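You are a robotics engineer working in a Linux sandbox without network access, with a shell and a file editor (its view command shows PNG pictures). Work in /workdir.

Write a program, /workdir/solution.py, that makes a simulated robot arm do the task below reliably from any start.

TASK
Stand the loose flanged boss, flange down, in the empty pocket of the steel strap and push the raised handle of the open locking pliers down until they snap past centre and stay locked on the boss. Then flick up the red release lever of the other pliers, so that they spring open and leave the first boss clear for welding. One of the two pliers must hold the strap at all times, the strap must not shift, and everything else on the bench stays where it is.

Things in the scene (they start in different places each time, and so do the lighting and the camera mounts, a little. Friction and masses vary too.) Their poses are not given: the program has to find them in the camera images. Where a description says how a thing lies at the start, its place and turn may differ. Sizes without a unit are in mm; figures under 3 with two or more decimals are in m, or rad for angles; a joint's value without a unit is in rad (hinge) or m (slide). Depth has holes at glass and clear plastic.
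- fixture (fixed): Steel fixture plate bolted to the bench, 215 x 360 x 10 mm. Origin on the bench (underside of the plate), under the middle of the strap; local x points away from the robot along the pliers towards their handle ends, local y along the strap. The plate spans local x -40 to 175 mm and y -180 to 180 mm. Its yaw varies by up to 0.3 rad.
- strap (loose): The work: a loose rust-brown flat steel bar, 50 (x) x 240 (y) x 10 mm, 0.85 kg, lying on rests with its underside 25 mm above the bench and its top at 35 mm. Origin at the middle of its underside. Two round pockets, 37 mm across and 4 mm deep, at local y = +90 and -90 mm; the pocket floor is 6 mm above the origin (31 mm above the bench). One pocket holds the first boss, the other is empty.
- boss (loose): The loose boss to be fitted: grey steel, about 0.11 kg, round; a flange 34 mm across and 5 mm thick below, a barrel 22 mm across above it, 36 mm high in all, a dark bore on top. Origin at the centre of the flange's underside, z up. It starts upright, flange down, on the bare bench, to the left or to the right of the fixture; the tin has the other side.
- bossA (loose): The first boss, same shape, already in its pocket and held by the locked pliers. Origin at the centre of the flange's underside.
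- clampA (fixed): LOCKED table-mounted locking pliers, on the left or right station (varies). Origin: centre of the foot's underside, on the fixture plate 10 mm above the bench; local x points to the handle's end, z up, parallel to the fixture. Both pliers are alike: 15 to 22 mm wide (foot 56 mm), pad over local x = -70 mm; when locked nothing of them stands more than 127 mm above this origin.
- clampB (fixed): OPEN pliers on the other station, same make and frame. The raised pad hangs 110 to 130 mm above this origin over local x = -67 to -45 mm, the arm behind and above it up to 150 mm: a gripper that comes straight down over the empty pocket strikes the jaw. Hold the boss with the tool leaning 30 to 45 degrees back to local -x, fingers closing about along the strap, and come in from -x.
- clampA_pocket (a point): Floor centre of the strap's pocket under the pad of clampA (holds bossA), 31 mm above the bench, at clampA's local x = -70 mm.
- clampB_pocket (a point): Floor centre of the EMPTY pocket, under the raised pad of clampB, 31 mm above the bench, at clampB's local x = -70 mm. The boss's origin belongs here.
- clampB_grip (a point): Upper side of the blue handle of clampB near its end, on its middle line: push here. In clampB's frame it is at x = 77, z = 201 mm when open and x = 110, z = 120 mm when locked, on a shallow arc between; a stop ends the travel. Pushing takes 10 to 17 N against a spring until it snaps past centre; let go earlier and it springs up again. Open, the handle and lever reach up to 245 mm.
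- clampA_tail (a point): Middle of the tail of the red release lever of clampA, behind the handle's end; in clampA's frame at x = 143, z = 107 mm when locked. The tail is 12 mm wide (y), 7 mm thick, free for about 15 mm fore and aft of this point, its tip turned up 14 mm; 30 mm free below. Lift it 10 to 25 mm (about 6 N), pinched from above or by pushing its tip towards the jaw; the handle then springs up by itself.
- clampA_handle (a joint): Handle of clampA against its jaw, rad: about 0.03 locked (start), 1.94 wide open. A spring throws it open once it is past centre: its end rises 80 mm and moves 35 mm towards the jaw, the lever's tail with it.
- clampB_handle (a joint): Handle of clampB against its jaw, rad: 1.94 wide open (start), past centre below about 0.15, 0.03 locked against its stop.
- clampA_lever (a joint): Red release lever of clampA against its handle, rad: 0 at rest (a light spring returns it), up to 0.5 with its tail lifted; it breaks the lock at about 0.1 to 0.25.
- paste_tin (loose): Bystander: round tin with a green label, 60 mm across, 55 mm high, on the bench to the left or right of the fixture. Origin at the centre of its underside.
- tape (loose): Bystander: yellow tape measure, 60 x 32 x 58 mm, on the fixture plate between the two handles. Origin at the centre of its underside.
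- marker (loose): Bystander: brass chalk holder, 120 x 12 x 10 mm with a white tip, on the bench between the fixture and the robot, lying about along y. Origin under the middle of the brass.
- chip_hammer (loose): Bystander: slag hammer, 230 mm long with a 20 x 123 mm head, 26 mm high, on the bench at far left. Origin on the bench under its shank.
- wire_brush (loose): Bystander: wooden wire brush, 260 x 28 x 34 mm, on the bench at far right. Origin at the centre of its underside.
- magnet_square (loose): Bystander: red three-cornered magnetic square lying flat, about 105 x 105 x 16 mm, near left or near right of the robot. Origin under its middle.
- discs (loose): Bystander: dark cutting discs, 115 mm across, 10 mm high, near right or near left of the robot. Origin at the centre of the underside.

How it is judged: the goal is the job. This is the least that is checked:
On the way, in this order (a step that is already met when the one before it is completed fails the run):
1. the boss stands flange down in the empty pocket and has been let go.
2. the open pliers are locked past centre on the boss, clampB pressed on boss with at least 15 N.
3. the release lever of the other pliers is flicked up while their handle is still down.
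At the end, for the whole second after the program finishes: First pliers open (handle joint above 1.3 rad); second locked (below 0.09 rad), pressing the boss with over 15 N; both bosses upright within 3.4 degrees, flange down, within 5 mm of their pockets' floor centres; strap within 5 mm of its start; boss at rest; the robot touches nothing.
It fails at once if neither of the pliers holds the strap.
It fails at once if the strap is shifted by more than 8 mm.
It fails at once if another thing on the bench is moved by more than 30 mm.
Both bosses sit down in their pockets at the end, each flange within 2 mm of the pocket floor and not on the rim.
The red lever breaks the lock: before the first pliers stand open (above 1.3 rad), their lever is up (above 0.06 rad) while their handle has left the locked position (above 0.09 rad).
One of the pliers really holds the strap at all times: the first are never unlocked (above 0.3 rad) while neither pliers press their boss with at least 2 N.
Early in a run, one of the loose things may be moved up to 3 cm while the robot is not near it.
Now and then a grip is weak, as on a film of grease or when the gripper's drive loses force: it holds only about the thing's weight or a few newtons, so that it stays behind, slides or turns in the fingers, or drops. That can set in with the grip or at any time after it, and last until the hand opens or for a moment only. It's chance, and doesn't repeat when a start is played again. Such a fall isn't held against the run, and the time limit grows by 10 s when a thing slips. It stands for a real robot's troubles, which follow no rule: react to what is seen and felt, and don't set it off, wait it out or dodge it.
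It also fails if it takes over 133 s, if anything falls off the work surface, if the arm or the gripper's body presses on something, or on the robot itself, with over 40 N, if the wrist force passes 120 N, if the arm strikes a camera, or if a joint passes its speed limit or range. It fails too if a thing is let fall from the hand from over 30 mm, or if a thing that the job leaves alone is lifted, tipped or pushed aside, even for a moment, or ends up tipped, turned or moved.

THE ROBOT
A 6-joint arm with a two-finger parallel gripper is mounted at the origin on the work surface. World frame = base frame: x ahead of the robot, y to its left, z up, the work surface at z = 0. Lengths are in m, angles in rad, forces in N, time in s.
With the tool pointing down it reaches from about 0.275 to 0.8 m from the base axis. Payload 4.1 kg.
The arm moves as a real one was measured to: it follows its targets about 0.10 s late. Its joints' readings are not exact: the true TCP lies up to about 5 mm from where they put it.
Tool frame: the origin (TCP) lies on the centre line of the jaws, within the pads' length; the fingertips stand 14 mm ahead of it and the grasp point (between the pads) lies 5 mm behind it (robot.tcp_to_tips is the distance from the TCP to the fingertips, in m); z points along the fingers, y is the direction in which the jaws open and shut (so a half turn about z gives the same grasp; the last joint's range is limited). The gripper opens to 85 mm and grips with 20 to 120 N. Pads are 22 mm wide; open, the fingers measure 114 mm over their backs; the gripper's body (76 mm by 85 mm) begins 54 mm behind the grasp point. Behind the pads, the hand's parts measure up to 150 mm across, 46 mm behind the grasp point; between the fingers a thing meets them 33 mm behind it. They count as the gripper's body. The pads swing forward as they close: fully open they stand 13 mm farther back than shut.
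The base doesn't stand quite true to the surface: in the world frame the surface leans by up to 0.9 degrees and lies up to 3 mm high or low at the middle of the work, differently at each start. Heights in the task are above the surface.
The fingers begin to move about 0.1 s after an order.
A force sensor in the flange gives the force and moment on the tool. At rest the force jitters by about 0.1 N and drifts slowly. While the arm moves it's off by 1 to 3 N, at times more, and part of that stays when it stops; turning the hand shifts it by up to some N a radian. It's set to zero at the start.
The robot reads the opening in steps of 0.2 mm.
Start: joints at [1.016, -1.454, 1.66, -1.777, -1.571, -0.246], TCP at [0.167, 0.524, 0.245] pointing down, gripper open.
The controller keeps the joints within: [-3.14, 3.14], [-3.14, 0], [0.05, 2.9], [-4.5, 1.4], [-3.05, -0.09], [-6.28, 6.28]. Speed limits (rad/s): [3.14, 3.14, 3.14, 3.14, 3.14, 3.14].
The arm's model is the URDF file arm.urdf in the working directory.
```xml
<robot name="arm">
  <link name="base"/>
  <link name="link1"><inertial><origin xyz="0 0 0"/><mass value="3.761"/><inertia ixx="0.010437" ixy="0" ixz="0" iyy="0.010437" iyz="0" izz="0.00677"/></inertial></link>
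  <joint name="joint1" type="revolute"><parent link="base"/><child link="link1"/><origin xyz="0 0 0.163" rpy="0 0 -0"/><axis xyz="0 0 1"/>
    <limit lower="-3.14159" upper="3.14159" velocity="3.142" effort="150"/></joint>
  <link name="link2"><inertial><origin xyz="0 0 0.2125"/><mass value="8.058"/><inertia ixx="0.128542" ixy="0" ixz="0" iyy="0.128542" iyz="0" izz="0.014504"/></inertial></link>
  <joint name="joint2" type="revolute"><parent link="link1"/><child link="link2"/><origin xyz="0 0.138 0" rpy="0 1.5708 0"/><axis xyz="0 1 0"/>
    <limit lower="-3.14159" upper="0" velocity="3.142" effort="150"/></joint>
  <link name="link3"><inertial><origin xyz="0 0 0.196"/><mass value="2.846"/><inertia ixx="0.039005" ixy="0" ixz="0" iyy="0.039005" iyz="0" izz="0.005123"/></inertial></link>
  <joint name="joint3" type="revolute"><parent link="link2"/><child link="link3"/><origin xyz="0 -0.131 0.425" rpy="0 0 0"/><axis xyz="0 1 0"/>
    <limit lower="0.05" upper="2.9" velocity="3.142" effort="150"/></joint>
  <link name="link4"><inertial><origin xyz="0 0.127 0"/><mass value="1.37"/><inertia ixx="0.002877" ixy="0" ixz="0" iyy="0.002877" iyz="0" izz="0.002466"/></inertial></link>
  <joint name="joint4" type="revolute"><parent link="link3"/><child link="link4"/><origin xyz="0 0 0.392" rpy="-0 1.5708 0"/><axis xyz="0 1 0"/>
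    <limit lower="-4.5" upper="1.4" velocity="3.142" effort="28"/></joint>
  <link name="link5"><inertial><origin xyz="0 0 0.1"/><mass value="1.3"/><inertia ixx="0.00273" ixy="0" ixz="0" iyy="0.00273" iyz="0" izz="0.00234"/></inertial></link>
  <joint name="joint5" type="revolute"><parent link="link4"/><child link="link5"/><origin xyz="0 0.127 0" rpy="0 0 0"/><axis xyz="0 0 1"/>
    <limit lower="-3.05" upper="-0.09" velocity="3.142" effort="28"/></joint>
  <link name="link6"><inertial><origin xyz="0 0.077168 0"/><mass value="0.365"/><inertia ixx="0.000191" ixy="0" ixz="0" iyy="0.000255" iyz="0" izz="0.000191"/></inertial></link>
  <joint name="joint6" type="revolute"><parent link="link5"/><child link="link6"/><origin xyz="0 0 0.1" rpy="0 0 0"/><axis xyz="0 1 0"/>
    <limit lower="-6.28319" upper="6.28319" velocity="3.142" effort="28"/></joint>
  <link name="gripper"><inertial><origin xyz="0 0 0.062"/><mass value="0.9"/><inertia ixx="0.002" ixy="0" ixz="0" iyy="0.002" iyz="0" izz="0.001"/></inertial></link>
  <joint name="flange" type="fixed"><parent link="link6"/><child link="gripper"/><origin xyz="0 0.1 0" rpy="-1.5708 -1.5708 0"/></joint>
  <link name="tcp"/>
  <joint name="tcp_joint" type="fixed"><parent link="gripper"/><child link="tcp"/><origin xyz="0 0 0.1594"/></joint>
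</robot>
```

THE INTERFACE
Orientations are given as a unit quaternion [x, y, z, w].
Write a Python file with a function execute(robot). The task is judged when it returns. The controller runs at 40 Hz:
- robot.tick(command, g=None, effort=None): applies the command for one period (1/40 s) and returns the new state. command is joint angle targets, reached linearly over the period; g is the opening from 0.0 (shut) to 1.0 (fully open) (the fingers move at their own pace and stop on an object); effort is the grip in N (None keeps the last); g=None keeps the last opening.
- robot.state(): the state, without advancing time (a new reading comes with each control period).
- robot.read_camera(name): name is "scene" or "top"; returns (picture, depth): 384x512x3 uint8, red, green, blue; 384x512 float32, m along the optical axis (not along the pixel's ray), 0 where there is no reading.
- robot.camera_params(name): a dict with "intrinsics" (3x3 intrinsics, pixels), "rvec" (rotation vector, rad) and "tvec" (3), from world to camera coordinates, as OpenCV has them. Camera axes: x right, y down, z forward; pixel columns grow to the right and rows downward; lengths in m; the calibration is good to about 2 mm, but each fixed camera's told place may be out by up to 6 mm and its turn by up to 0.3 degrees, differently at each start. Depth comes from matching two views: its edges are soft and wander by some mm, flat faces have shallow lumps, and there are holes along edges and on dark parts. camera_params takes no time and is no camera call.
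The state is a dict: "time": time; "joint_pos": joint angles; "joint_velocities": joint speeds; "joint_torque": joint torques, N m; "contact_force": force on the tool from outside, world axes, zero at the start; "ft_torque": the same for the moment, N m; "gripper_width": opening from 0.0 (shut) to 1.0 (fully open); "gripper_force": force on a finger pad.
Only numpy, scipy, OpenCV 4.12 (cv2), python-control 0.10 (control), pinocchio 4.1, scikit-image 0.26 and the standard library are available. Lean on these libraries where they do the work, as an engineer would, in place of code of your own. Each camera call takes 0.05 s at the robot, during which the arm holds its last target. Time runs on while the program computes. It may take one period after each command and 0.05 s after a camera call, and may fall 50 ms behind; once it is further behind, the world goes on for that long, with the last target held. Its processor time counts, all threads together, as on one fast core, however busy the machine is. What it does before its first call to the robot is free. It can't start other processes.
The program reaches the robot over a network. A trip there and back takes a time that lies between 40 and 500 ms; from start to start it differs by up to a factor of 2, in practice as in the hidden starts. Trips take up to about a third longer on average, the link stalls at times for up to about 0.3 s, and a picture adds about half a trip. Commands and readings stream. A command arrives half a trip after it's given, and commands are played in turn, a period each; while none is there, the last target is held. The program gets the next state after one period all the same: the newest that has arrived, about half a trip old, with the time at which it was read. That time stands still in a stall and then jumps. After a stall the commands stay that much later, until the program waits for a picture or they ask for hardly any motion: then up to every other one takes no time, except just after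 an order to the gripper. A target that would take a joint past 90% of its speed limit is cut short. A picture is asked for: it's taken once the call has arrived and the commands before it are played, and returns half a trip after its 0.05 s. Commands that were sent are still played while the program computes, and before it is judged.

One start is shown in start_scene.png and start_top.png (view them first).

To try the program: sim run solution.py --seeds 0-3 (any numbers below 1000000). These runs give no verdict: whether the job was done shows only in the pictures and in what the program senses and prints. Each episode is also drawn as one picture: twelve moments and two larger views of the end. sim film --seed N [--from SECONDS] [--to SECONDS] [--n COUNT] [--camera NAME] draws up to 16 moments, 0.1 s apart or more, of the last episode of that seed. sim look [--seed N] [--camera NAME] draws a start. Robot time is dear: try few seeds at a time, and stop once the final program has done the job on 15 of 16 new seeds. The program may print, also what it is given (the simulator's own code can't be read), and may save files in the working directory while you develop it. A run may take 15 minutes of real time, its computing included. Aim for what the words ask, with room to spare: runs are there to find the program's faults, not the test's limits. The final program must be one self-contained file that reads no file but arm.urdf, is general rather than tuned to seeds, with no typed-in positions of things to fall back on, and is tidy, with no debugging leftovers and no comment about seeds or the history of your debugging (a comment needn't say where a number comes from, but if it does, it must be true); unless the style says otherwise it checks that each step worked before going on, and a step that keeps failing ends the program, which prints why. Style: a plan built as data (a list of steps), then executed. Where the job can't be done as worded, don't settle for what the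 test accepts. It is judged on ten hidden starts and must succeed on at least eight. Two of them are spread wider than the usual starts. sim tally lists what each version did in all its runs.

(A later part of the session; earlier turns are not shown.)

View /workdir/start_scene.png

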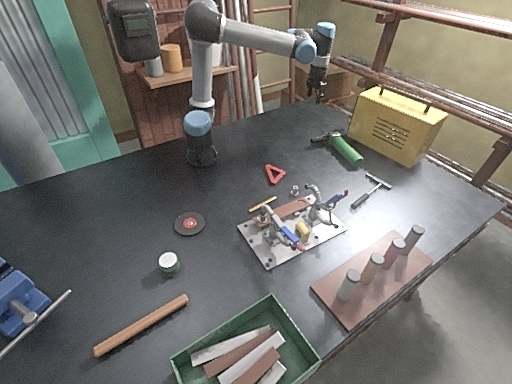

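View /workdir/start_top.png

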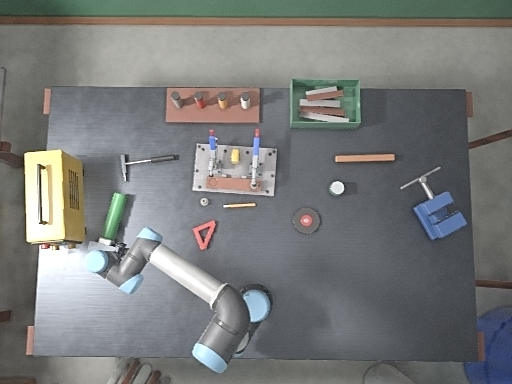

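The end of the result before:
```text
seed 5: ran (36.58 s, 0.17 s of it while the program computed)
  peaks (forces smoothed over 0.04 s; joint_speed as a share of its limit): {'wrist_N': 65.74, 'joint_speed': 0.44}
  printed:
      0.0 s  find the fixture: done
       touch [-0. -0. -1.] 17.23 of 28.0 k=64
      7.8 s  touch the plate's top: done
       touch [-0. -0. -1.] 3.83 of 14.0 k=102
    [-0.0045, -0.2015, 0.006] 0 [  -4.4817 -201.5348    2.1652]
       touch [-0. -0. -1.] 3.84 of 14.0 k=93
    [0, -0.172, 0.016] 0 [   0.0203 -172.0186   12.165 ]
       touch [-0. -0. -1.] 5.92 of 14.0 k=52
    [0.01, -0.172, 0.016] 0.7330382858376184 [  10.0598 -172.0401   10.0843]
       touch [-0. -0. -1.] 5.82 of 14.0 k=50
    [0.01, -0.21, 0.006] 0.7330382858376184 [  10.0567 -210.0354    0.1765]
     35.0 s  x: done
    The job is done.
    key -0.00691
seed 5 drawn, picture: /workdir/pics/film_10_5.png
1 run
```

```bash
cd /workdir; python - <<'E'
from ed import *
sub('np.array([-0.010, 0.0, 0.013]), np.array([0.010, 0.0, 0.013])','np.array([-0.009, 0.0, 0.012]), np.array([0.009, 0.0, 0.012])  # edges of the shut fingertips')
sub('0.011, 0.0075','0.011, 0.0065');sub('0.0265, 0.001','0.025, 0.001')
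sub('(0.0, 0.011, pad), (-0.012, 0.011, pad + 0.004)','(0.005, 0.011, pad + 0.005), (-0.012, 0.011, pad + 0.006)')
sub('CAMERA_DOUBT, GRASP_DOUBT = 0.014','CAMERA_DOUBT, GRASP_DOUBT = 0.012')
sub('CARRY_HEIGHT, GAUGE_HEIGHT = 0.025, 0.005','CARRY_HEIGHT, GAUGE_HEIGHT, FINGER_HEIGHT = 0.023, 0.005, 0.0063')
between('def fixture_distance','    x0, x1','''def fixture_distance(points, shut, raised):
    """Distance of each point from boxes around the strap, the tape measure and the pliers on the given sides."""
    boxes = [  # x from, x to, y of the middle, half width, z from, z to
        (-STRAP_EDGE, 0.040, 0, STRAP_END, 0, STRAP_TOP), (0.075, 0.170, 0, 0.045, 0, 0.070)]
    for y in (-STATION, STATION):
        boxes += [(0.040, 0.105, y, 0.028, 0, 0.060), (0.045, 0.195, y, 0.012, 0, 0.137)]
    for y in np.multiply(shut, STATION):
        boxes += [(-0.012, 0.232, y, 0.012, 0, 0.137)]
    for y in np.multiply(raised, STATION):
        boxes += [(0.003, 0.110, y, 0.009, 0.120, 0.160), (0.110, 0.195, y, 0.012, 0.120, 0.255)]
''')
sub('= boxes.T','= np.transpose(boxes)')
between('    def clear_of_itself','    @staticmethod','''    def can_follow(self, poses, distance_to_work):
        """Whether the poses are in reach with the wrist clear of the shoulder and of the work."""
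        q = self.target
        for pose in poses:
            q = self.inverse(pose, q)
            if q is None:
                return False
            inner, outer = [np.concatenate([transform(self.data.oMi[j], s) for j, s in part]) for part in self.spines]
            if (cdist(inner, outer) - self.radii).min() < self.SELF_CLEARANCE or distance_to_work(outer) < 0.075:
                return False
        return True

''')
between('    def is_free','    def best_probe','''    def distance_to_work(self, points):
        return fixture_distance(points, self.shut, self.raised).min()

    def in_reach(self, poses):
        return self.arm.can_follow(poses, self.distance_to_work)

    def is_free(self, poses, outline, margin=0.005):
        points = np.concatenate([transform(pose, outline) for pose in poses])
        return self.bench.room(points) > margin and self.distance_to_work(points) > margin and self.in_reach(poses)

''')
sub('fixture_distance(touching, self.side).min()','self.distance_to_work(touching)')
sub('self.arm.can_follow([seated','self.in_reach([seated')
sub('self.side = raised[0]','self.side, self.raised, self.shut = raised[0], raised, [-raised[0]]')
sub('''        self.boss = None ''','''        self.raised = []      # sides on which the pliers may stand open
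        self.shut = []        # sides on which they may be shut
        self.boss = None ''')
sub(''' * direction + GAUGE_HEIGHT * Z)''',''' * direction)''')
sub('lambda place: holding_pose(place, azimuth)','lambda place: holding_pose(place + GAUGE_HEIGHT * Z, azimuth)')
between('''        arm = self.arm
        for axis, size, speed''','            arm.work =','''        arm, doubt = self.arm, CAMERA_DOUBT * (1 + 0.5 * self.retries)
        for axis, size, speed in ((1, PAD_THICKNESS, 0.009), (0, PAD_HALF_WIDTH, 0.006)):
            probe = self.best_probe(axis, lambda place: tool_pose(place + FINGER_HEIGHT * Z), SHUT_HAND,
                                    size, doubt, 0.035)
            if probe is None:
                raise StepFailed("there is no room for the fingers beside the plate")
            self.travel(shifted(probe.start, 0.015 * Z))
            arm.move(probe.start, speed=0.03, limit=12.0)
            felt = self.feel(probe.direction, 2 * doubt, speed, TIP * Z, "the plate's edge")
''')
sub('''        self.side = None ''','''        self.retries = 0      # how often the present step has failed
        self.side = None ''')
sub('if contact.stiffness < FIRM:','if self.arm.laden and contact.stiffness < FIRM:')
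sub('something gave way on touching','the boss gave way in the fingers on touching')
sub('''            self.lower(probe.start)
''','''            arm.move(shifted(probe.start, 0.009 * Z), speed=SLOW, limit=12.0)
            self.lower(probe.start)
''')
sub('''        self.lower(holding_pose(centre + 0.007 * Z, self.azimuth))
''','')
sub('centre + 0.014 * Z','centre + 0.013 * Z')
sub('''        arm.move(*arc, speed=0.04, limit=50.0)
''','''        self.shut = [-1, 1]
        arm.move(*arc, speed=0.04, limit=50.0)
''')
sub('arm, gap = self.arm, 0.007','arm, gap = self.arm, 0.006')
sub('if excess > 0.005:','if excess > 0.004:')
sub('''to its stop")
''','''to its stop")
        self.raised = []
''')
sub('0.005 * way, -0.012]','0.004 * way, -0.017]')
sub('[-0.003, 0, 0.035], [-0.012, 0, 0.068], [0, -0.04 * way, 0.068]','[-0.004, 0, 0.04], [-0.017, 0, 0.08], [0, -0.055 * way, 0.08]')
between('        options = (flick','        self.travel(beside)','''        def possible(poses):
            hand = np.concatenate([transform(pose, SHUT_HAND) for pose in poses])
            return self.in_reach(poses) and cdist(hand, beyond).min(initial=1.0) > 0.02

        seen = self.scene.cloud(steepest=0.02)
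        beyond = seen[(abs(seen[:, 0] - 0.29) < 0.04) & (abs(seen[:, 1]) < 0.45) & (seen[:, 2] > 0.06)]
        options = (flick(way, turn) for way in (-self.side, self.side) for turn in (90, 70, 55))
        beside, under, *lift, away = first(filter(possible, options), "the red lever is out of reach")
''')
sub('''        arm.move(*lift''','''        self.raised = [-self.side]
        arm.move(*lift''')
sub('''        try:
            step.action''','''        job.retries = failures[step]
        try:
            step.action''')
E
cat > stress.py <<'E'
import sys,pickle,glob,io,contextlib,time,cv2,numpy as np,pinocchio as pin,solution as S,kin
from solution import *
from multiprocessing import Pool
np.set_printoptions(precision=3,suppress=True)
class Fake:
    def __init__(s): s.q=kin.q0.copy(); s.t=0; s.w=1; s.log=[]; s.grab=False
    def state(s): return dict(time=s.t,joint_pos=s.q,joint_velocities=np.zeros(6),contact_force=np.zeros(3),gripper_width=s.w,gripper_force=60*s.grab)
    def tick(s,q,g=None,**k):
        if g is not None: s.w=max(g,.24) if s.step=='pick' else g; s.grab=s.w==.24
        s.q=q;s.t+=.025; s.log.append((q,s.w,list(s.job.shut),list(s.job.raised),s.step)); return s.state()
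    def camera_params(s,n): return dict(intrinsics=np.eye(3),rvec=np.zeros(3),tvec=np.zeros(3))
def run(seed):
    r=np.random.default_rng(seed); u=r.uniform
    x,y=u(.395,.56),u(-.17,.17); W=frame([x,y,0],np.arctan2(y,x)+u(-.35,.35)); C=BenchMap.CELLS[...,:2]
    placed=[]
    def put(xr,yr,rad):
        while 1:
            p=W.actInv(np.array([u(*xr),u(*sorted(yr)),0]))
            if np.linalg.norm(p[:2]-np.clip(p[:2],[-.04,-.18],[.175,.18]))>rad+.018 and all(np.linalg.norm(p-a)>rad+b+.02 for a,b in placed): placed.append((p,rad)); return p
            xr=(xr[0]-.0005,xr[1]); yr=(yr[0],yr[1]*1.001)
    s,s2=r.choice([-1,1],2); boss=put((.36,.58),(s*.2,s*.4),.028); tin=put((.38,.55),(-s*.28,-s*.42),.03)
    mag=put((.26,.36),(s2*.14,s2*.32),.05); disc=put((.26,.36),(-s2*.14,-s2*.32),.058)
    D=lambda p,rad:np.linalg.norm(C-p[:2],axis=-1)<rad
    B=BenchMap.__new__(BenchMap); B.tall=D(tin,.036)|D(boss,.019); B.things=B.tall|D(mag,.052)|D(disc,.06)|((abs(C[...,0]-u(-.1,-.08))<.013)&(abs(C[...,1]-u(-.06,.06))<.072)); B.ignore(None)
    f=Fake(); j=f.job=Job(f); j.arm.work=W; j.bench=B; j.side=int(r.choice([-1,1])); j.raised=[j.side]; j.shut=[-j.side]
    j.look=lambda:None; j.scene.cloud=lambda **k:np.zeros((0,3))
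    def touch(d,dist,speed):
        if speed>=.02: j.arm.shift(d*dist,speed); return None
        j.arm.shift(d*{'seat':.007,'let':.007,'lock':.006}.get(f.step,dist/2),speed); return Contact(j.arm.pose,3e4)
    j.arm.touch=touch; out='';t0=time.process_time()
    for st in PLAN[1:]:
        f.step=st.name.split()[0]
        try:
            with contextlib.redirect_stdout(io.StringIO()):
                if st.action is Job.find_boss: j.arm.grip(.048); j.stand_aside(); j.boss=boss; B.ignore(boss)
                elif st.action is Job.check_result: j.stand_aside()
                else: st.action(j)
        except StepFailed as e: out=f'FAIL {st.name}: {e}'; break
    cpu=time.process_time()-t0
    sd=min((kin.selfd(l[0])[0],l[4]) for l in f.log[::6])
    fd=min((round(fixture_distance(transform(j.arm.forward(l[0]),hand_outline(l[1]*.085)),l[2],l[3]).min(),4),l[4]) for l in f.log[::3] if l[4] not in('lock','flick'))
    v=abs(np.diff([l[0] for l in f.log],axis=0)).max(initial=0)*40
    bad=out or sd[0]<.012 or fd[0]<.004 or v>2
    return bad and f'{seed} {out} W={W.translation[:2]} yaw={yaw_of(W.rotation):.2f} side={j.side} boss={boss[:2]} az={np.degrees(j.azimuth or 0):.0f} self={sd} fix={fd} v={v:.1f} t={f.t:.0f} cpu={cpu:.1f}',j.azimuth,j.probes and [np.linalg.norm(p.edge-j.pocket) for p in j.probes]
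if __name__=='__main__':
    R=Pool(4).map(run,range(int(sys.argv[1])))
    for o in R:
        if o[0]: print(o[0].replace('np.float64',''))
    print(np.unique([round(abs(np.degrees(o[1]))) for o in R if o[1] is not None],return_counts=True), np.percentile([o[2] for o in R if o[2]],[50,80,95],axis=0))
E
time OMP_NUM_THREADS=1 python stress.py 200
```

```text
0  W=[ 0.5   -0.078] yaw=-0.48 side=-1 boss=[ 0.183 -0.269] az=80 self=((0.149), 'touch') fix=((0.0024), 'let') v=1.4 t=50 cpu=0.8
1 FAIL pick up the boss: there is no room for the hand around the boss W=[0.479 0.153] yaw=0.06 side=-1 boss=[-0.     0.247] az=80 self=((0.176), 'touch') fix=((0.0147), 'touch') v=1.4 t=15 cpu=6.6
2  W=[ 0.438 -0.069] yaw=0.06 side=1 boss=[-0.058 -0.318] az=60 self=((0.069), 'gauge') fix=((0.0032), 'seat') v=1.4 t=53 cpu=1.1
3 FAIL touch the plate's edges: there is no room for the fingers beside the plate W=[ 0.409 -0.089] yaw=-0.00 side=1 boss=[-0.03   0.376] az=0 self=((0.181), 'touch') fix=((0.0149), 'touch') v=1.4 t=9 cpu=0.2
4  W=[0.551 0.004] yaw=0.34 side=1 boss=[0.037 0.275] az=40 self=((0.107), 'gauge') fix=((0.0032), 'seat') v=1.4 t=48 cpu=0.8
5 FAIL pick up the boss: there is no room for the hand around the boss W=[0.528 0.105] yaw=0.21 side=-1 boss=[-0.117  0.2  ] az=40 self=((0.182), 'touch') fix=((0.0174), 'touch') v=1.4 t=15 cpu=2.8
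6  W=[ 0.484 -0.053] yaw=-0.20 side=1 boss=[0.016 0.391] az=-60 self=((0.124), 'pick') fix=((0.0032), 'seat') v=1.4 t=52 cpu=1.2
7 FAIL pick up the boss: there is no room for the hand around the boss W=[0.498 0.135] yaw=0.46 side=1 boss=[0.041 0.247] az=80 self=((0.191), 'touch') fix=((0.01), 'touch') v=1.4 t=17 cpu=3.2
8 FAIL pick up the boss: there is no room for the hand around the boss W=[0.449 0.166] yaw=0.23 side=-1 boss=[0.013 0.227] az=60 self=((0.174), 'touch') fix=((0.0147), 'touch') v=1.4 t=15 cpu=4.1
9  W=[ 0.539 -0.072] yaw=-0.06 side=1 boss=[-0.049  0.453] az=-40 self=((0.16), 'gauge') fix=((0.0032), 'seat') v=1.4 t=50 cpu=0.8
10  W=[ 0.553 -0.099] yaw=0.05 side=1 boss=[-0.063  0.33 ] az=-60 self=((0.171), 'touch') fix=((0.0032), 'let') v=1.4 t=50 cpu=0.9
11  W=[ 0.416 -0.   ] yaw=0.07 side=1 boss=[0.004 0.387] az=-80 self=((0.11), 'pick') fix=((0.0025), 'let') v=1.4 t=52 cpu=1.0
12 FAIL pick up the boss: there is no room for the hand around the boss W=[0.436 0.152] yaw=0.12 side=1 boss=[-0.059 -0.502] az=-40 self=((0.183), 'touch') fix=((0.015), 'touch') v=1.4 t=14 cpu=7.8
13 FAIL check both pliers: there is no free way for the hand W=[0.538 0.121] yaw=0.44 side=-1 boss=[-0.031  0.311] az=20 self=((0.155), 'pick') fix=((0.0032), 'seat') v=1.4 t=52 cpu=1.8
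14 FAIL pick up the boss: there is no room for the hand around the boss W=[ 0.532 -0.047] yaw=0.05 side=1 boss=[-0.044 -0.241] az=-60 self=((0.167), 'touch') fix=((0.0163), 'touch') v=1.4 t=15 cpu=6.0
15  W=[0.509 0.107] yaw=0.10 side=-1 boss=[-0.071 -0.473] az=60 self=((0.117), 'pick') fix=((0.0032), 'seat') v=1.4 t=53 cpu=1.1
16 FAIL pick up the boss: there is no room for the hand around the boss W=[ 0.489 -0.024] yaw=-0.33 side=-1 boss=[-0.067  0.218] az=80 self=((0.167), 'touch') fix=((0.0147), 'touch') v=1.4 t=16 cpu=4.8
17  W=[ 0.534 -0.115] yaw=-0.17 side=1 boss=[-0.192  0.365] az=-60 self=((0.195), 'touch') fix=((0.0032), 'let') v=1.4 t=51 cpu=1.0
18 FAIL pick up the boss: there is no room for the hand around the boss W=[0.461 0.074] yaw=0.01 side=1 boss=[ 0.11  -0.362] az=-40 self=((0.175), 'touch') fix=((0.0113), 'touch') v=1.4 t=15 cpu=7.4
19 FAIL pick up the boss: there is no room for the hand around the boss W=[0.464 0.145] yaw=0.14 side=1 boss=[-0.002  0.242] az=80 self=((0.146), 'touch') fix=((0.01), 'touch') v=1.4 t=16 cpu=4.5
20  W=[ 0.441 -0.013] yaw=-0.29 side=-1 boss=[ 0.117 -0.354] az=80 self=((0.111), 'pick') fix=((0.0024), 'let') v=1.4 t=53 cpu=1.0
21 FAIL pick up the boss: there is no room for the hand around the boss W=[0.524 0.036] yaw=0.22 side=1 boss=[-0.076 -0.229] az=-60 self=((0.19), 'touch') fix=((0.0113), 'touch') v=1.4 t=16 cpu=5.3
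22 FAIL pick up the boss: there is no room for the hand around the boss W=[ 0.455 -0.102] yaw=-0.51 side=1 boss=[ 0.174 -0.234] az=-40 self=((0.198), 'touch') fix=((0.0174), 'touch') v=1.4 t=15 cpu=4.6
23 FAIL pick up the boss: there is no room for the hand around the boss W=[0.509 0.048] yaw=-0.17 side=-1 boss=[-0.059  0.317] az=80 self=((0.18), 'touch') fix=((0.0147), 'touch') v=1.4 t=15 cpu=9.7
24 FAIL pick up the boss: there is no room for the hand around the boss W=[ 0.449 -0.032] yaw=-0.02 side=1 boss=[ 0.04  -0.253] az=-80 self=((0.152), 'touch') fix=((0.015), 'touch') v=1.4 t=14 cpu=3.7
25 FAIL pick up the boss: there is no room for the hand around the boss W=[ 0.422 -0.17 ] yaw=-0.58 side=-1 boss=[-0.275  0.308] az=80 self=((0.1), 'touch') fix=((0.0078), 'find') v=1.4 t=17 cpu=4.7
26  W=[ 0.476 -0.09 ] yaw=-0.49 side=-1 boss=[ 0.151 -0.233] az=80 self=((0.149), 'gauge') fix=((0.0024), 'let') v=1.4 t=50 cpu=1.0
27 FAIL pick up the boss: there is no room for the hand around the boss W=[ 0.51  -0.063] yaw=-0.39 side=-1 boss=[-0.109  0.411] az=60 self=((0.172), 'touch') fix=((0.0147), 'touch') v=1.4 t=15 cpu=10.9
28  W=[0.536 0.131] yaw=0.43 side=1 boss=[-0.094  0.191] az=-60 self=((0.172), 'gauge') fix=((0.0032), 'seat') v=1.4 t=48 cpu=0.9
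29  W=[0.403 0.002] yaw=0.02 side=1 boss=[0.048 0.273] az=-80 self=((0.139), 'touch') fix=((0.0025), 'let') v=1.4 t=52 cpu=1.0
30 FAIL seat the boss: there is no free way for the boss W=[ 0.434 -0.024] yaw=-0.34 side=-1 boss=[-0.04   0.408] az=-80 self=((0.139), 'touch') fix=((0.0087), 'gauge') v=1.4 t=31 cpu=1.4
31  W=[ 0.544 -0.147] yaw=-0.14 side=1 boss=[ 0.    -0.248] az=-40 self=((0.159), 'gauge') fix=((0.0032), 'let') v=1.4 t=53 cpu=1.4
32  W=[0.421 0.025] yaw=-0.03 side=-1 boss=[ 0.096 -0.228] az=60 self=((0.149), 'gauge') fix=((0.0032), 'let') v=1.4 t=53 cpu=0.9
33  W=[0.468 0.023] yaw=0.34 side=-1 boss=[-0.096 -0.339] az=40 self=((0.184), 'touch') fix=((0.0032), 'let') v=1.4 t=51 cpu=0.9
34 FAIL pick up the boss: there is no room for the hand around the boss W=[0.396 0.127] yaw=0.13 side=1 boss=[ 0.023 -0.375] az=-60 self=((0.122), 'touch') fix=((0.0101), 'touch') v=1.4 t=15 cpu=3.5
35  W=[ 0.451 -0.014] yaw=0.27 side=1 boss=[-0.171 -0.353] az=60 self=((0.086), 'gauge') fix=((0.0032), 'let') v=1.4 t=53 cpu=0.8
36 FAIL pick up the boss: there is no room for the hand around the boss W=[ 0.425 -0.035] yaw=0.19 side=-1 boss=[0.149 0.314] az=40 self=((0.167), 'touch') fix=((0.0113), 'touch') v=1.4 t=16 cpu=4.8
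37  W=[0.511 0.055] yaw=-0.19 side=1 boss=[-0.125  0.215] az=-20 self=((0.16), 'gauge') fix=((0.0032), 'let') v=1.4 t=49 cpu=0.7
38  W=[ 0.475 -0.085] yaw=-0.02 side=-1 boss=[ 0.097 -0.305] az=40 self=((0.146), 'gauge') fix=((0.0032), 'let') v=1.4 t=49 cpu=1.1
39  W=[0.478 0.013] yaw=-0.23 side=-1 boss=[ 0.067 -0.246] az=80 self=((0.126), 'pick') fix=((0.0024), 'let') v=1.4 t=51 cpu=1.2
40  W=[0.515 0.066] yaw=0.44 side=1 boss=[-0.122 -0.253] az=60 self=((0.133), 'pick') fix=((0.0032), 'seat') v=1.4 t=54 cpu=1.3
41  W=[0.552 0.091] yaw=-0.10 side=-1 boss=[ 0.036 -0.42 ] az=60 self=((0.155), 'gauge') fix=((0.0032), 'let') v=1.4 t=50 cpu=1.2
42  W=[ 0.523 -0.021] yaw=0.21 side=1 boss=[-0.177 -0.15 ] az=60 self=((0.119), 'gauge') fix=((0.0032), 'let') v=1.4 t=53 cpu=1.3
43 FAIL pick up the boss: there is no room for the hand around the boss W=[ 0.503 -0.155] yaw=-0.64 side=1 boss=[ 0.105 -0.228] az=-40 self=((0.207), 'find') fix=((0.0174), 'touch') v=1.4 t=15 cpu=4.8
44 FAIL choose the approach: there is no room to bring the boss to the plate and the pocket W=[ 0.415 -0.082] yaw=-0.26 side=-1 boss=[ 0.046 -0.247] az=0 self=((0.159), 'touch') fix=((0.0101), 'touch') v=1.4 t=17 cpu=0.6
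45  W=[0.49 0.01] yaw=0.20 side=1 boss=[0.053 0.342] az=-80 self=((0.169), 'gauge') fix=((0.0025), 'let') v=1.4 t=49 cpu=1.1
46  W=[ 0.544 -0.144] yaw=-0.42 side=1 boss=[ 0.091 -0.23 ] az=-20 self=((0.154), 'pick') fix=((0.0032), 'seat') v=1.4 t=56 cpu=2.0
47  W=[0.517 0.086] yaw=0.14 side=-1 boss=[-0.004 -0.426] az=40 self=((0.15), 'gauge') fix=((0.0032), 'seat') v=1.4 t=51 cpu=1.0
48 FAIL pick up the boss: there is no room for the hand around the boss W=[0.459 0.033] yaw=0.08 side=1 boss=[ 0.024 -0.263] az=-80 self=((0.173), 'touch') fix=((0.01), 'touch') v=1.4 t=15 cpu=3.9
49  W=[0.455 0.032] yaw=-0.01 side=1 boss=[0.074 0.368] az=-60 self=((0.171), 'gauge') fix=((0.0032), 'let') v=1.4 t=49 cpu=0.6
50 FAIL pick up the boss: there is no room for the hand around the boss W=[0.525 0.113] yaw=0.25 side=1 boss=[-0.203 -0.345] az=-80 self=((0.189), 'touch') fix=((0.01), 'touch') v=1.4 t=15 cpu=4.9
51  W=[ 0.551 -0.066] yaw=-0.29 side=1 boss=[ 0.066 -0.284] az=0 self=((0.093), 'pick') fix=((0.0032), 'let') v=1.4 t=56 cpu=2.7
52  W=[0.497 0.025] yaw=0.06 side=1 boss=[0.008 0.369] az=-60 self=((0.165), 'touch') fix=((0.0032), 'let') v=1.4 t=49 cpu=0.9
53 FAIL pick up the boss: there is no room for the hand around the boss W=[0.397 0.074] yaw=0.07 side=-1 boss=[0.004 0.259] az=80 self=((0.153), 'touch') fix=((0.01), 'touch') v=1.4 t=16 cpu=3.2
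54 FAIL pick up the boss: there is no room for the hand around the boss W=[0.432 0.006] yaw=-0.28 side=-1 boss=[-0.129  0.259] az=80 self=((0.169), 'touch') fix=((0.0101), 'touch') v=1.4 t=16 cpu=4.6
55  W=[0.532 0.126] yaw=0.04 side=1 boss=[-0.056  0.227] az=-20 self=((0.165), 'gauge') fix=((0.0032), 'let') v=1.4 t=49 cpu=0.7
56  W=[ 0.515 -0.164] yaw=0.03 side=1 boss=[-0.024  0.412] az=60 self=((0.131), 'pick') fix=((0.0032), 'let') v=1.4 t=52 cpu=1.1
57  W=[ 0.508 -0.011] yaw=0.22 side=1 boss=[-0.008  0.25 ] az=60 self=((0.116), 'gauge') fix=((0.0032), 'let') v=1.4 t=52 cpu=0.9
58 FAIL pick up the boss: there is no room for the hand around the boss W=[0.446 0.129] yaw=0.10 side=-1 boss=[0.055 0.252] az=80 self=((0.154), 'touch') fix=((0.0147), 'touch') v=1.4 t=15 cpu=4.9
59 FAIL pick up the boss: there is no room for the hand around the boss W=[0.492 0.111] yaw=-0.05 side=-1 boss=[-0.097  0.117] az=80 self=((0.175), 'touch') fix=((0.0147), 'touch') v=1.4 t=15 cpu=2.5
60  W=[ 0.449 -0.161] yaw=-0.66 side=1 boss=[-0.207  0.435] az=-20 self=((0.12), 'pick') fix=((0.0032), 'seat') v=1.4 t=52 cpu=0.7
61  W=[0.457 0.092] yaw=0.32 side=1 boss=[0.095 0.292] az=-80 self=((0.163), 'touch') fix=((0.0025), 'let') v=1.4 t=48 cpu=0.7
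62  W=[0.496 0.084] yaw=0.36 side=-1 boss=[-0.091 -0.285] az=40 self=((0.185), 'gauge') fix=((0.0032), 'let') v=1.4 t=50 cpu=1.0
63 FAIL pick up the boss: there is no room for the hand around the boss W=[0.487 0.167] yaw=0.12 side=-1 boss=[-0.009  0.234] az=80 self=((0.188), 'find') fix=((0.0147), 'touch') v=1.4 t=15 cpu=6.7
64  W=[0.551 0.008] yaw=-0.29 side=-1 boss=[ 0.11  -0.375] az=-60 self=((0.138), 'pick') fix=((0.0032), 'let') v=1.4 t=53 cpu=1.2
65 FAIL pick up the boss: there is no room for the hand around the boss W=[0.403 0.006] yaw=-0.07 side=1 boss=[0.141 0.324] az=80 self=((0.125), 'touch') fix=((0.01), 'touch') v=1.4 t=15 cpu=6.7
66  W=[0.547 0.066] yaw=-0.18 side=1 boss=[-0.137  0.284] az=0 self=((0.173), 'gauge') fix=((0.0032), 'let') v=1.4 t=49 cpu=0.7
67  W=[ 0.463 -0.127] yaw=-0.26 side=1 boss=[-0.078  0.407] az=-60 self=((0.168), 'touch') fix=((0.0032), 'let') v=1.4 t=50 cpu=0.9
68  W=[0.475 0.118] yaw=0.37 side=1 boss=[0.008 0.246] az=-60 self=((0.158), 'gauge') fix=((0.0032), 'let') v=1.4 t=49 cpu=0.8
69 FAIL pick up the boss: there is no room for the hand around the boss W=[0.491 0.009] yaw=0.27 side=1 boss=[-0.091 -0.23 ] az=-80 self=((0.167), 'touch') fix=((0.0147), 'touch') v=1.4 t=14 cpu=4.8
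70 FAIL pick up the boss: there is no room for the hand around the boss W=[0.458 0.076] yaw=0.04 side=1 boss=[ 0.05  -0.387] az=-40 self=((0.168), 'touch') fix=((0.015), 'touch') v=1.4 t=14 cpu=6.2
71  W=[0.437 0.009] yaw=0.20 side=-1 boss=[-0.112 -0.385] az=40 self=((0.159), 'gauge') fix=((0.0032), 'seat') v=1.4 t=51 cpu=0.7
72  W=[ 0.533 -0.168] yaw=-0.49 side=-1 boss=[-0.037 -0.283] az=40 self=((0.128), 'gauge') fix=((0.0032), 'let') v=1.4 t=49 cpu=0.8
73  W=[ 0.476 -0.067] yaw=-0.30 side=1 boss=[-0.146  0.241] az=-40 self=((0.154), 'gauge') fix=((0.0032), 'let') v=1.4 t=50 cpu=0.9
74  W=[0.543 0.007] yaw=0.14 side=-1 boss=[-0.017  0.303] az=20 self=((0.135), 'pick') fix=((0.0032), 'let') v=1.4 t=55 cpu=1.6
75 FAIL pick up the boss: there is no room for the hand around the boss W=[ 0.43  -0.118] yaw=-0.15 side=1 boss=[ 0.162 -0.259] az=-80 self=((0.153), 'touch') fix=((0.0147), 'touch') v=1.4 t=14 cpu=7.5
76  W=[0.528 0.165] yaw=0.43 side=1 boss=[-0.097  0.151] az=-40 self=((0.16), 'gauge') fix=((0.0032), 'let') v=1.4 t=48 cpu=0.6
77 FAIL pick up the boss: there is no room for the hand around the boss W=[0.525 0.017] yaw=-0.15 side=-1 boss=[-0.132  0.244] az=60 self=((0.167), 'touch') fix=((0.015), 'touch') v=1.4 t=15 cpu=3.6
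78 FAIL pick up the boss: there is no room for the hand around the boss W=[0.464 0.141] yaw=0.31 side=1 boss=[-0.151 -0.4  ] az=-60 self=((0.189), 'touch') fix=((0.0101), 'touch') v=1.4 t=15 cpu=8.2
79  W=[ 0.547 -0.146] yaw=0.04 side=1 boss=[-0.176 -0.223] az=40 self=((0.116), 'gauge') fix=((0.0032), 'let') v=1.4 t=52 cpu=1.3
80  W=[ 0.517 -0.164] yaw=-0.63 side=1 boss=[ 0.055 -0.237] az=0 self=((0.141), 'gauge') fix=((0.0032), 'let') v=1.4 t=56 cpu=1.9
81  W=[ 0.467 -0.098] yaw=0.08 side=-1 boss=[-0.027 -0.282] az=40 self=((0.168), 'touch') fix=((0.0032), 'let') v=1.4 t=49 cpu=0.6
82  W=[0.56  0.121] yaw=0.01 side=-1 boss=[-0.106  0.269] az=60 self=((0.153), 'pick') fix=((0.0032), 'let') v=1.4 t=54 cpu=1.5
83 FAIL pick up the boss: there is no room for the hand around the boss W=[ 0.447 -0.155] yaw=-0.24 side=1 boss=[ 0.063 -0.235] az=-60 self=((0.166), 'touch') fix=((0.0166), 'touch') v=1.4 t=14 cpu=6.2
84  W=[0.516 0.136] yaw=0.43 side=-1 boss=[-0.008  0.236] az=40 self=((0.15), 'pick') fix=((0.0032), 'seat') v=1.4 t=54 cpu=1.3
85 FAIL pick up the boss: there is no room for the hand around the boss W=[ 0.402 -0.01 ] yaw=-0.05 side=-1 boss=[0.133 0.375] az=60 self=((0.14), 'touch') fix=((0.01), 'touch') v=1.4 t=16 cpu=7.1
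86  W=[ 0.497 -0.11 ] yaw=-0.14 side=-1 boss=[ 0.11  -0.251] az=40 self=((0.143), 'gauge') fix=((0.0032), 'let') v=1.4 t=49 cpu=1.0
87 FAIL pick up the boss: there is no room for the hand around the boss W=[0.489 0.096] yaw=-0.03 side=-1 boss=[-0.125  0.116] az=80 self=((0.174), 'touch') fix=((0.0147), 'touch') v=1.4 t=15 cpu=2.2
88 FAIL pick up the boss: there is no room for the hand around the boss W=[0.429 0.069] yaw=0.29 side=-1 boss=[0.087 0.253] az=60 self=((0.17), 'touch') fix=((0.0151), 'touch') v=1.4 t=15 cpu=2.7
89  W=[0.49  0.092] yaw=0.35 side=-1 boss=[-0.116 -0.289] az=40 self=((0.182), 'touch') fix=((0.0032), 'let') v=1.4 t=50 cpu=0.7
90 FAIL pick up the boss: there is no room for the hand around the boss W=[0.456 0.062] yaw=0.15 side=1 boss=[-0.008 -0.44 ] az=-60 self=((0.171), 'touch') fix=((0.0151), 'touch') v=1.4 t=14 cpu=9.1
91 FAIL pick up the boss: there is no room for the hand around the boss W=[0.442 0.139] yaw=0.53 side=-1 boss=[0.237 0.162] az=40 self=((0.17), 'touch') fix=((0.0174), 'touch') v=1.4 t=15 cpu=1.8
92  W=[ 0.494 -0.144] yaw=-0.39 side=-1 boss=[-0.021 -0.285] az=40 self=((0.121), 'gauge') fix=((0.0032), 'let') v=1.4 t=49 cpu=0.6
93  W=[0.558 0.015] yaw=-0.00 side=-1 boss=[-0.051 -0.403] az=40 self=((0.15), 'gauge') fix=((0.0032), 'let') v=1.4 t=51 cpu=0.7
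< truncated lines 95-108 >
...r the hand around the boss W=[ 0.502 -0.008] yaw=-0.01 side=1 boss=[-0.029 -0.378] az=-60 self=((0.171), 'touch') fix=((0.015), 'touch') v=1.4 t=15 cpu=8.7
108  W=[0.536 0.045] yaw=-0.18 side=1 boss=[-0.043 -0.445] az=0 self=((0.089), 'gauge') fix=((0.0032), 'let') v=1.4 t=56 cpu=2.7
109  W=[0.485 0.116] yaw=0.41 side=1 boss=[-0.184 -0.44 ] az=80 self=((0.177), 'seat') fix=((0.0025), 'let') v=1.4 t=58 cpu=1.2
110  W=[0.549 0.004] yaw=0.16 side=-1 boss=[-0.076  0.388] az=20 self=((0.146), 'gauge') fix=((0.0032), 'seat') v=1.4 t=57 cpu=2.2
111 FAIL choose the approach: there is no room to bring the boss to the plate and the pocket W=[ 0.42  -0.112] yaw=-0.26 side=-1 boss=[ 0.173 -0.229] az=0 self=((0.134), 'touch') fix=((0.0101), 'touch') v=1.4 t=16 cpu=0.5
112 FAIL pick up the boss: there is no room for the hand around the boss W=[0.414 0.117] yaw=0.48 side=1 boss=[0.076 0.241] az=80 self=((0.145), 'touch') fix=((0.01), 'touch') v=1.4 t=16 cpu=2.4
113 FAIL pick up the boss: there is no room for the hand around the boss W=[ 0.407 -0.119] yaw=-0.53 side=1 boss=[ 0.247 -0.141] az=-40 self=((0.163), 'touch') fix=((0.015), 'touch') v=1.4 t=15 cpu=1.0
114  W=[ 0.515 -0.122] yaw=-0.28 side=-1 boss=[ 0.11  -0.236] az=40 self=((0.153), 'touch') fix=((0.0032), 'let') v=1.4 t=49 cpu=0.8
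115  W=[0.511 0.035] yaw=0.10 side=-1 boss=[-0.191 -0.395] az=40 self=((0.166), 'gauge') fix=((0.0032), 'let') v=1.4 t=51 cpu=0.9
116 FAIL pick up the boss: there is no room for the hand around the boss W=[0.423 0.128] yaw=0.61 side=-1 boss=[0.27 0.13] az=40 self=((0.176), 'touch') fix=((0.0151), 'touch') v=1.4 t=15 cpu=1.1
117 FAIL pick up the boss: there is no room for the hand around the boss W=[ 0.539 -0.116] yaw=-0.14 side=-1 boss=[-0.118  0.364] az=20 self=((0.188), 'touch') fix=((0.0113), 'touch') v=1.4 t=16 cpu=4.8
118  W=[0.549 0.149] yaw=0.11 side=1 boss=[-0.015  0.24 ] az=0 self=((0.166), 'gauge') fix=((0.0032), 'let') v=1.4 t=49 cpu=0.7
119 FAIL check both pliers: there is no free way for the hand W=[0.553 0.079] yaw=0.37 side=-1 boss=[0.048 0.321] az=20 self=((0.148), 'pick') fix=((0.0032), 'let') v=1.4 t=52 cpu=1.6
120  W=[ 0.536 -0.151] yaw=-0.45 side=-1 boss=[-0.086 -0.214] az=40 self=((0.13), 'gauge') fix=((0.0032), 'let') v=1.4 t=52 cpu=1.0
121 FAIL pick up the boss: there is no room for the hand around the boss W=[ 0.499 -0.069] yaw=0.09 side=-1 boss=[0.03  0.426] az=40 self=((0.174), 'touch') fix=((0.0151), 'touch') v=1.4 t=15 cpu=5.5
122  W=[ 0.531 -0.11 ] yaw=-0.29 side=-1 boss=[ 0.077 -0.264] az=40 self=((0.144), 'gauge') fix=((0.0032), 'let') v=1.4 t=49 cpu=0.7
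123 FAIL pick up the boss: there is no room for the hand around the boss W=[ 0.508 -0.152] yaw=-0.49 side=1 boss=[ 0.014 -0.239] az=-20 self=((0.209), 'find') fix=((0.0151), 'touch') v=1.4 t=15 cpu=3.5
124 FAIL check both pliers: there is no free way for the hand W=[0.525 0.097] yaw=0.51 side=-1 boss=[-0.169 -0.26 ] az=20 self=((0.193), 'gauge') fix=((0.0032), 'let') v=1.4 t=47 cpu=0.6
125  W=[ 0.536 -0.002] yaw=-0.08 side=1 boss=[-0.182  0.345] az=-20 self=((0.161), 'gauge') fix=((0.0032), 'let') v=1.4 t=50 cpu=0.7
126  W=[0.396 0.15 ] yaw=0.06 side=1 boss=[0.157 0.229] az=-40 self=((0.17), 'let') fix=((0.0032), 'let') v=1.4 t=48 cpu=0.6
127  W=[ 0.405 -0.099] yaw=-0.38 side=1 boss=[-0.131  0.395] az=-60 self=((0.143), 'touch') fix=((0.0032), 'seat') v=1.4 t=51 cpu=0.6
128 FAIL pick up the boss: there is no room for the hand around the boss W=[ 0.504 -0.009] yaw=-0.07 side=1 boss=[-0.108 -0.281] az=-40 self=((0.181), 'touch') fix=((0.015), 'touch') v=1.4 t=15 cpu=4.6
129  W=[ 0.458 -0.09 ] yaw=0.08 side=1 boss=[0.11  0.441] az=60 self=((0.095), 'gauge') fix=((0.0032), 'let') v=1.4 t=52 cpu=1.0
130  W=[ 0.47  -0.143] yaw=-0.43 side=1 boss=[-0.131  0.418] az=-40 self=((0.118), 'pick') fix=((0.0032), 'let') v=1.4 t=52 cpu=0.7
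131 FAIL pick up the boss: there is no room for the hand around the boss W=[0.502 0.034] yaw=0.09 side=-1 boss=[-0.09   0.372] az=40 self=((0.158), 'touch') fix=((0.0174), 'touch') v=1.4 t=15 cpu=4.9
132  W=[0.419 0.104] yaw=0.41 side=1 boss=[0.169 0.237] az=-80 self=((0.152), 'gauge') fix=((0.0024), 'let') v=1.4 t=51 cpu=0.8
133  W=[0.556 0.004] yaw=-0.09 side=1 boss=[-0.086  0.237] az=-20 self=((0.166), 'gauge') fix=((0.0032), 'let') v=1.4 t=49 cpu=0.6
134 FAIL pick up the boss: there is no room for the hand around the boss W=[0.555 0.001] yaw=0.03 side=1 boss=[-0.136 -0.238] az=-40 self=((0.202), 'touch') fix=((0.015), 'touch') v=1.4 t=15 cpu=3.7
135  W=[ 0.485 -0.075] yaw=0.13 side=1 boss=[-0.113 -0.276] az=60 self=((0.098), 'gauge') fix=((0.0032), 'let') v=1.4 t=55 cpu=1.0
136 FAIL pick up the boss: there is no room for the hand around the boss W=[ 0.416 -0.146] yaw=-0.61 side=-1 boss=[ 0.245 -0.087] az=80 self=((0.118), 'touch') fix=((0.0101), 'touch') v=1.4 t=17 cpu=0.5
137  W=[ 0.537 -0.076] yaw=-0.19 side=1 boss=[-0.029 -0.238] az=-20 self=((0.128), 'pick') fix=((0.0032), 'seat') v=1.4 t=54 cpu=2.1
138  W=[0.49  0.097] yaw=0.24 side=1 boss=[-0.054  0.255] az=-60 self=((0.176), 'gauge') fix=((0.0032), 'seat') v=1.4 t=47 cpu=0.6
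139  W=[0.464 0.027] yaw=-0.19 side=-1 boss=[ 0.182 -0.381] az=80 self=((0.163), 'gauge') fix=((0.0025), 'let') v=1.4 t=54 cpu=1.1
140 FAIL pick up the boss: there is no room for the hand around the boss W=[0.505 0.041] yaw=0.23 side=1 boss=[-0.086 -0.318] az=-80 self=((0.169), 'touch') fix=((0.0113), 'touch') v=1.4 t=16 cpu=7.0
141 FAIL pick up the boss: there is no room for the hand around the boss W=[0.516 0.169] yaw=-0.03 side=-1 boss=[-0.147  0.191] az=80 self=((0.183), 'touch') fix=((0.0147), 'touch') v=1.4 t=15 cpu=4.7
142 FAIL pick up the boss: there is no room for the hand around the boss W=[ 0.399 -0.133] yaw=-0.22 side=-1 boss=[0.015 0.531] az=40 self=((0.115), 'touch') fix=((0.0174), 'touch') v=1.4 t=15 cpu=6.4
143 FAIL pick up the boss: there is no room for the hand around the boss W=[0.463 0.162] yaw=0.34 side=-1 boss=[-0.033  0.245] az=60 self=((0.186), 'touch') fix=((0.015), 'touch') v=1.4 t=15 cpu=2.5
144  W=[ 0.526 -0.15 ] yaw=-0.42 side=1 boss=[ 0.004 -0.256] az=-20 self=((0.168), 'gauge') fix=((0.0032), 'let') v=1.4 t=54 cpu=3.2
145 FAIL pick up the boss: there is no room for the hand around the boss W=[ 0.494 -0.079] yaw=0.10 side=-1 boss=[0.101 0.407] az=40 self=((0.184), 'touch') fix=((0.0147), 'touch') v=1.4 t=15 cpu=3.5
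146  W=[ 0.527 -0.041] yaw=-0.13 side=1 boss=[ 0.074 -0.32 ] az=-40 self=((0.149), 'pick') fix=((0.0032), 'let') v=1.4 t=55 cpu=2.1
147  W=[0.558 0.096] yaw=0.26 side=1 boss=[-0.107  0.281] az=-40 self=((0.131), 'pick') fix=((0.0032), 'seat') v=1.4 t=51 cpu=0.7
148  W=[0.5   0.017] yaw=0.20 side=-1 boss=[-0.1   -0.213] az=40 self=((0.094), 'pick') fix=((0.0032), 'let') v=1.4 t=52 cpu=0.7
149  W=[ 0.409 -0.081] yaw=-0.39 side=1 boss=[-0.074  0.317] az=-60 self=((0.171), 'touch') fix=((0.0032), 'let') v=1.4 t=50 cpu=0.7
150 FAIL pick up the boss: there is no room for the hand around the boss W=[0.396 0.146] yaw=0.55 side=1 boss=[-0.112 -0.401] az=-80 self=((0.147), 'touch') fix=((0.0101), 'touch') v=1.4 t=15 cpu=6.1
151 FAIL pick up the boss: there is no room for the hand around the boss W=[ 0.476 -0.048] yaw=0.05 side=1 boss=[-0.024 -0.256] az=-80 self=((0.158), 'touch') fix=((0.015), 'touch') v=1.4 t=15 cpu=4.2
152  W=[ 0.431 -0.081] yaw=-0.50 side=-1 boss=[ 0.231 -0.152] az=80 self=((0.121), 'touch') fix=((0.0025), 'let') v=1.4 t=53 cpu=1.0
153  W=[0.549 0.015] yaw=-0.25 side=-1 boss=[-0.047 -0.244] az=-60 self=((0.159), 'gauge') fix=((0.0032), 'let') v=1.4 t=51 cpu=0.9
154 FAIL pick up the boss: there is no room for the hand around the boss W=[0.491 0.054] yaw=-0.10 side=-1 boss=[-0.047  0.318] az=80 self=((0.172), 'touch') fix=((0.0147), 'touch') v=1.4 t=15 cpu=7.5
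155 FAIL pick up the boss: there is no room for the hand around the boss W=[0.446 0.112] yaw=0.15 side=1 boss=[-0.087 -0.359] az=-60 self=((0.165), 'touch') fix=((0.01), 'touch') v=1.4 t=15 cpu=5.2
156 FAIL pick up the boss: there is no room for the hand around the boss W=[ 0.418 -0.168] yaw=-0.67 side=-1 boss=[ 0.232 -0.045] az=60 self=((0.089), 'touch') fix=((0.0075), 'find') v=1.4 t=17 cpu=0.5
157 FAIL pick up the boss: there is no room for the hand around the boss W=[0.438 0.123] yaw=0.20 side=1 boss=[-0.073 -0.335] az=-60 self=((0.147), 'touch') fix=((0.0113), 'touch') v=1.4 t=16 cpu=3.8
158  W=[0.555 0.095] yaw=0.24 side=-1 boss=[-0.1   -0.282] az=40 self=((0.113), 'pick') fix=((0.0032), 'seat') v=1.4 t=52 cpu=0.8
159  W=[0.529 0.026] yaw=-0.05 side=1 boss=[0.037 0.253] az=-20 self=((0.161), 'gauge') fix=((0.0032), 'seat') v=1.4 t=50 cpu=0.8
160 FAIL pick up the boss: there is no room for the hand around the boss W=[0.487 0.031] yaw=-0.04 side=1 boss=[ 0.026 -0.357] az=-80 self=((0.158), 'touch') fix=((0.0113), 'touch') v=1.4 t=16 cpu=4.6
161 FAIL seat the boss: there is no free way for the boss W=[0.472 0.076] yaw=-0.02 side=1 boss=[ 0.028 -0.441] az=80 self=((0.167), 'touch') fix=((0.0087), 'gauge') v=1.4 t=30 cpu=1.2
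162  W=[ 0.407 -0.091] yaw=-0.12 side=1 boss=[-0.094  0.401] az=-80 self=((0.109), 'pick') fix=((0.0025), 'let') v=1.4 t=52 cpu=0.8
163  W=[ 0.528 -0.161] yaw=-0.25 side=1 boss=[-0.03  -0.238] az=-40 self=((0.132), 'pick') fix=((0.0032), 'seat') v=1.4 t=55 cpu=1.6
164  W=[ 0.407 -0.049] yaw=-0.21 side=1 boss=[-0.102  0.43 ] az=-60 self=((0.11), 'pick') fix=((0.0032), 'seat') v=1.4 t=53 cpu=0.8
165  W=[0.471 0.026] yaw=0.25 side=-1 boss=[-0.023 -0.409] az=40 self=((0.158), 'gauge') fix=((0.0032), 'let') v=1.4 t=51 cpu=0.7
166 FAIL pick up the boss: there is no room for the hand around the boss W=[ 0.513 -0.112] yaw=-0.07 side=1 boss=[-0.039 -0.262] az=-60 self=((0.17), 'touch') fix=((0.015), 'touch') v=1.4 t=15 cpu=7.5
167  W=[0.414 0.051] yaw=0.17 side=1 boss=[0.081 0.301] az=-80 self=((0.154), 'touch') fix=((0.0025), 'let') v=1.4 t=51 cpu=1.0
168  W=[ 0.44  -0.157] yaw=-0.12 side=-1 boss=[-0.006 -0.232] az=20 self=((0.136), 'let') fix=((0.0032), 'seat') v=1.4 t=48 cpu=0.8
169 FAIL pick up the boss: there is no room for the hand around the boss W=[0.474 0.089] yaw=0.16 side=1 boss=[-0.139 -0.432] az=-60 self=((0.194), 'touch') fix=((0.0166), 'touch') v=1.4 t=13 cpu=7.1
170  W=[0.525 0.156] yaw=0.54 side=1 boss=[-0.292 -0.246] az=60 self=((0.153), 'gauge') fix=((0.0032), 'let') v=1.4 t=55 cpu=1.2
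171  W=[0.412 0.088] yaw=0.24 side=1 boss=[ 0.035 -0.398] az=80 self=((0.112), 'seat') fix=((0.0024), 'let') v=1.4 t=56 cpu=0.9
172 FAIL pick up the boss: there is no room for the hand around the boss W=[0.423 0.144] yaw=0.39 side=1 boss=[-0.14 -0.45] az=-60 self=((0.154), 'touch') fix=((0.01), 'touch') v=1.4 t=15 cpu=8.1
173 FAIL pick up the boss: there is no room for the hand around the boss W=[0.406 0.002] yaw=-0.15 side=-1 boss=[-0.02   0.325] az=80 self=((0.157), 'touch') fix=((0.01), 'touch') v=1.4 t=16 cpu=4.0
174 FAIL check both pliers: there is no free way for the hand W=[0.547 0.113] yaw=0.50 side=-1 boss=[-0.049  0.249] az=20 self=((0.144), 'pick') fix=((0.0032), 'let') v=1.4 t=51 cpu=1.4
175 FAIL pick up the boss: there is no room for the hand around the boss W=[0.488 0.009] yaw=-0.28 side=1 boss=[-0.004 -0.361] az=-20 self=((0.213), 'touch') fix=((0.0174), 'touch') v=1.4 t=14 cpu=4.1
176  W=[ 0.545 -0.12 ] yaw=0.09 side=-1 boss=[0.03  0.391] az=0 self=((0.11), 'pick') fix=((0.0032), 'let') v=1.4 t=55 cpu=1.7
177 FAIL pick up the boss: there is no room for the hand around the boss W=[ 0.475 -0.063] yaw=-0.07 side=1 boss=[ 0.086 -0.298] az=-60 self=((0.174), 'touch') fix=((0.015), 'touch') v=1.4 t=15 cpu=7.8
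178  W=[ 0.521 -0.154] yaw=-0.64 side=-1 boss=[ 0.009 -0.239] az=80 self=((0.171), 'gauge') fix=((0.0024), 'let') v=1.4 t=50 cpu=0.9
179 FAIL check both pliers: there is no free way for the hand W=[0.546 0.15 ] yaw=0.59 side=-1 boss=[-0.311 -0.419] az=0 self=((0.104), 'pick') fix=((0.0032), 'let') v=1.4 t=49 cpu=0.9
180  W=[0.49  0.057] yaw=0.15 side=1 boss=[-0.052  0.259] az=-80 self=((0.092), 'pick') fix=((0.0024), 'let') v=1.4 t=51 cpu=0.9
181  W=[0.525 0.03 ] yaw=0.02 side=1 boss=[0.036 0.278] az=-40 self=((0.179), 'gauge') fix=((0.0032), 'let') v=1.4 t=48 cpu=0.8
182  W=[ 0.422 -0.062] yaw=-0.16 side=1 boss=[0.058 0.334] az=-60 self=((0.156), 'touch') fix=((0.0032), 'seat') v=1.4 t=50 cpu=0.9
183  W=[0.552 0.137] yaw=0.38 side=1 boss=[0.105 0.229] az=-40 self=((0.17), 'gauge') fix=((0.0032), 'let') v=1.4 t=48 cpu=0.7
184  W=[0.398 0.028] yaw=0.34 side=1 boss=[ 0.005 -0.405] az=60 self=((0.086), 'seat') fix=((0.0032), 'let') v=1.4 t=55 cpu=0.7
185  W=[0.431 0.012] yaw=-0.07 side=-1 boss=[ 0.025 -0.375] az=60 self=((0.104), 'pick') fix=((0.0032), 'seat') v=1.4 t=53 cpu=0.9
186 FAIL pick up the boss: there is no room for the hand around the boss W=[0.485 0.046] yaw=0.35 side=-1 boss=[0.128 0.32 ] az=40 self=((0.19), 'touch') fix=((0.015), 'touch') v=1.4 t=15 cpu=5.3
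187 FAIL pick up the boss: there is no room for the hand around the boss W=[ 0.437 -0.051] yaw=-0.11 side=1 boss=[ 0.109 -0.309] az=-60 self=((0.161), 'touch') fix=((0.0166), 'touch') v=1.4 t=14 cpu=7.2
188 FAIL pick up the boss: there is no room for the hand around the boss W=[0.411 0.075] yaw=0.42 side=1 boss=[0.211 0.263] az=60 self=((0.176), 'touch') fix=((0.01), 'touch') v=1.4 t=16 cpu=4.3
189 FAIL pick up the boss: there is no room for the hand around the boss W=[ 0.475 -0.122] yaw=-0.28 side=-1 boss=[-0.171  0.292] az=40 self=((0.139), 'touch') fix=((0.0113), 'touch') v=1.4 t=16 cpu=3.1
190  W=[ 0.483 -0.142] yaw=0.06 side=1 boss=[-0.001 -0.235] az=60 self=((0.114), 'gauge') fix=((0.0032), 'seat') v=1.4 t=53 cpu=1.3
191  W=[0.555 0.1  ] yaw=-0.10 side=1 boss=[-0.028 -0.367] az=20 self=((0.128), 'gauge') fix=((0.0032), 'seat') v=1.4 t=53 cpu=1.6
192  W=[0.504 0.036] yaw=-0.27 side=1 boss=[-0.013  0.302] az=-20 self=((0.162), 'gauge') fix=((0.0032), 'let') v=1.4 t=49 cpu=0.7
193  W=[ 0.478 -0.084] yaw=-0.03 side=1 boss=[-0.097 -0.21 ] az=60 self=((0.095), 'gauge') fix=((0.0032), 'let') v=1.4 t=55 cpu=1.1
194  W=[0.538 0.124] yaw=0.06 side=-1 boss=[-0.096 -0.328] az=60 self=((0.107), 'pick') fix=((0.0032), 'let') v=1.4 t=52 cpu=0.8
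195  W=[ 0.401 -0.141] yaw=-0.14 side=-1 boss=[ 0.076 -0.251] az=40 self=((0.129), 'touch') fix=((0.0032), 'seat') v=1.4 t=49 cpu=0.6
196  W=[ 0.541 -0.028] yaw=0.11 side=-1 boss=[-0.194 -0.35 ] az=20 self=((0.151), 'gauge') fix=((0.0032), 'seat') v=1.4 t=51 cpu=0.8
197 FAIL pick up the boss: there is no room for the hand around the boss W=[0.549 0.097] yaw=0.38 side=1 boss=[-0.23  -0.252] az=-60 self=((0.196), 'touch') fix=((0.0151), 'touch') v=1.4 t=14 cpu=3.7
198  W=[0.527 0.109] yaw=-0.08 side=1 boss=[ 0.034 -0.328] az=-20 self=((0.141), 'pick') fix=((0.0032), 'let') v=1.4 t=53 cpu=1.5
199  W=[0.506 0.036] yaw=-0.23 side=-1 boss=[ 0.028 -0.236] az=80 self=((0.174), 'touch') fix=((0.0024), 'let') v=1.4 t=50 cpu=0.9
(array([ 0, 20, 40, 60, 80]), array([ 7, 25, 53, 63, 49])) [[0.095 0.071]
 [0.097 0.082]
 [0.272 0.19 ]]

real	3m6.420s
user	11m10.817s
sys	0m6.584s
```

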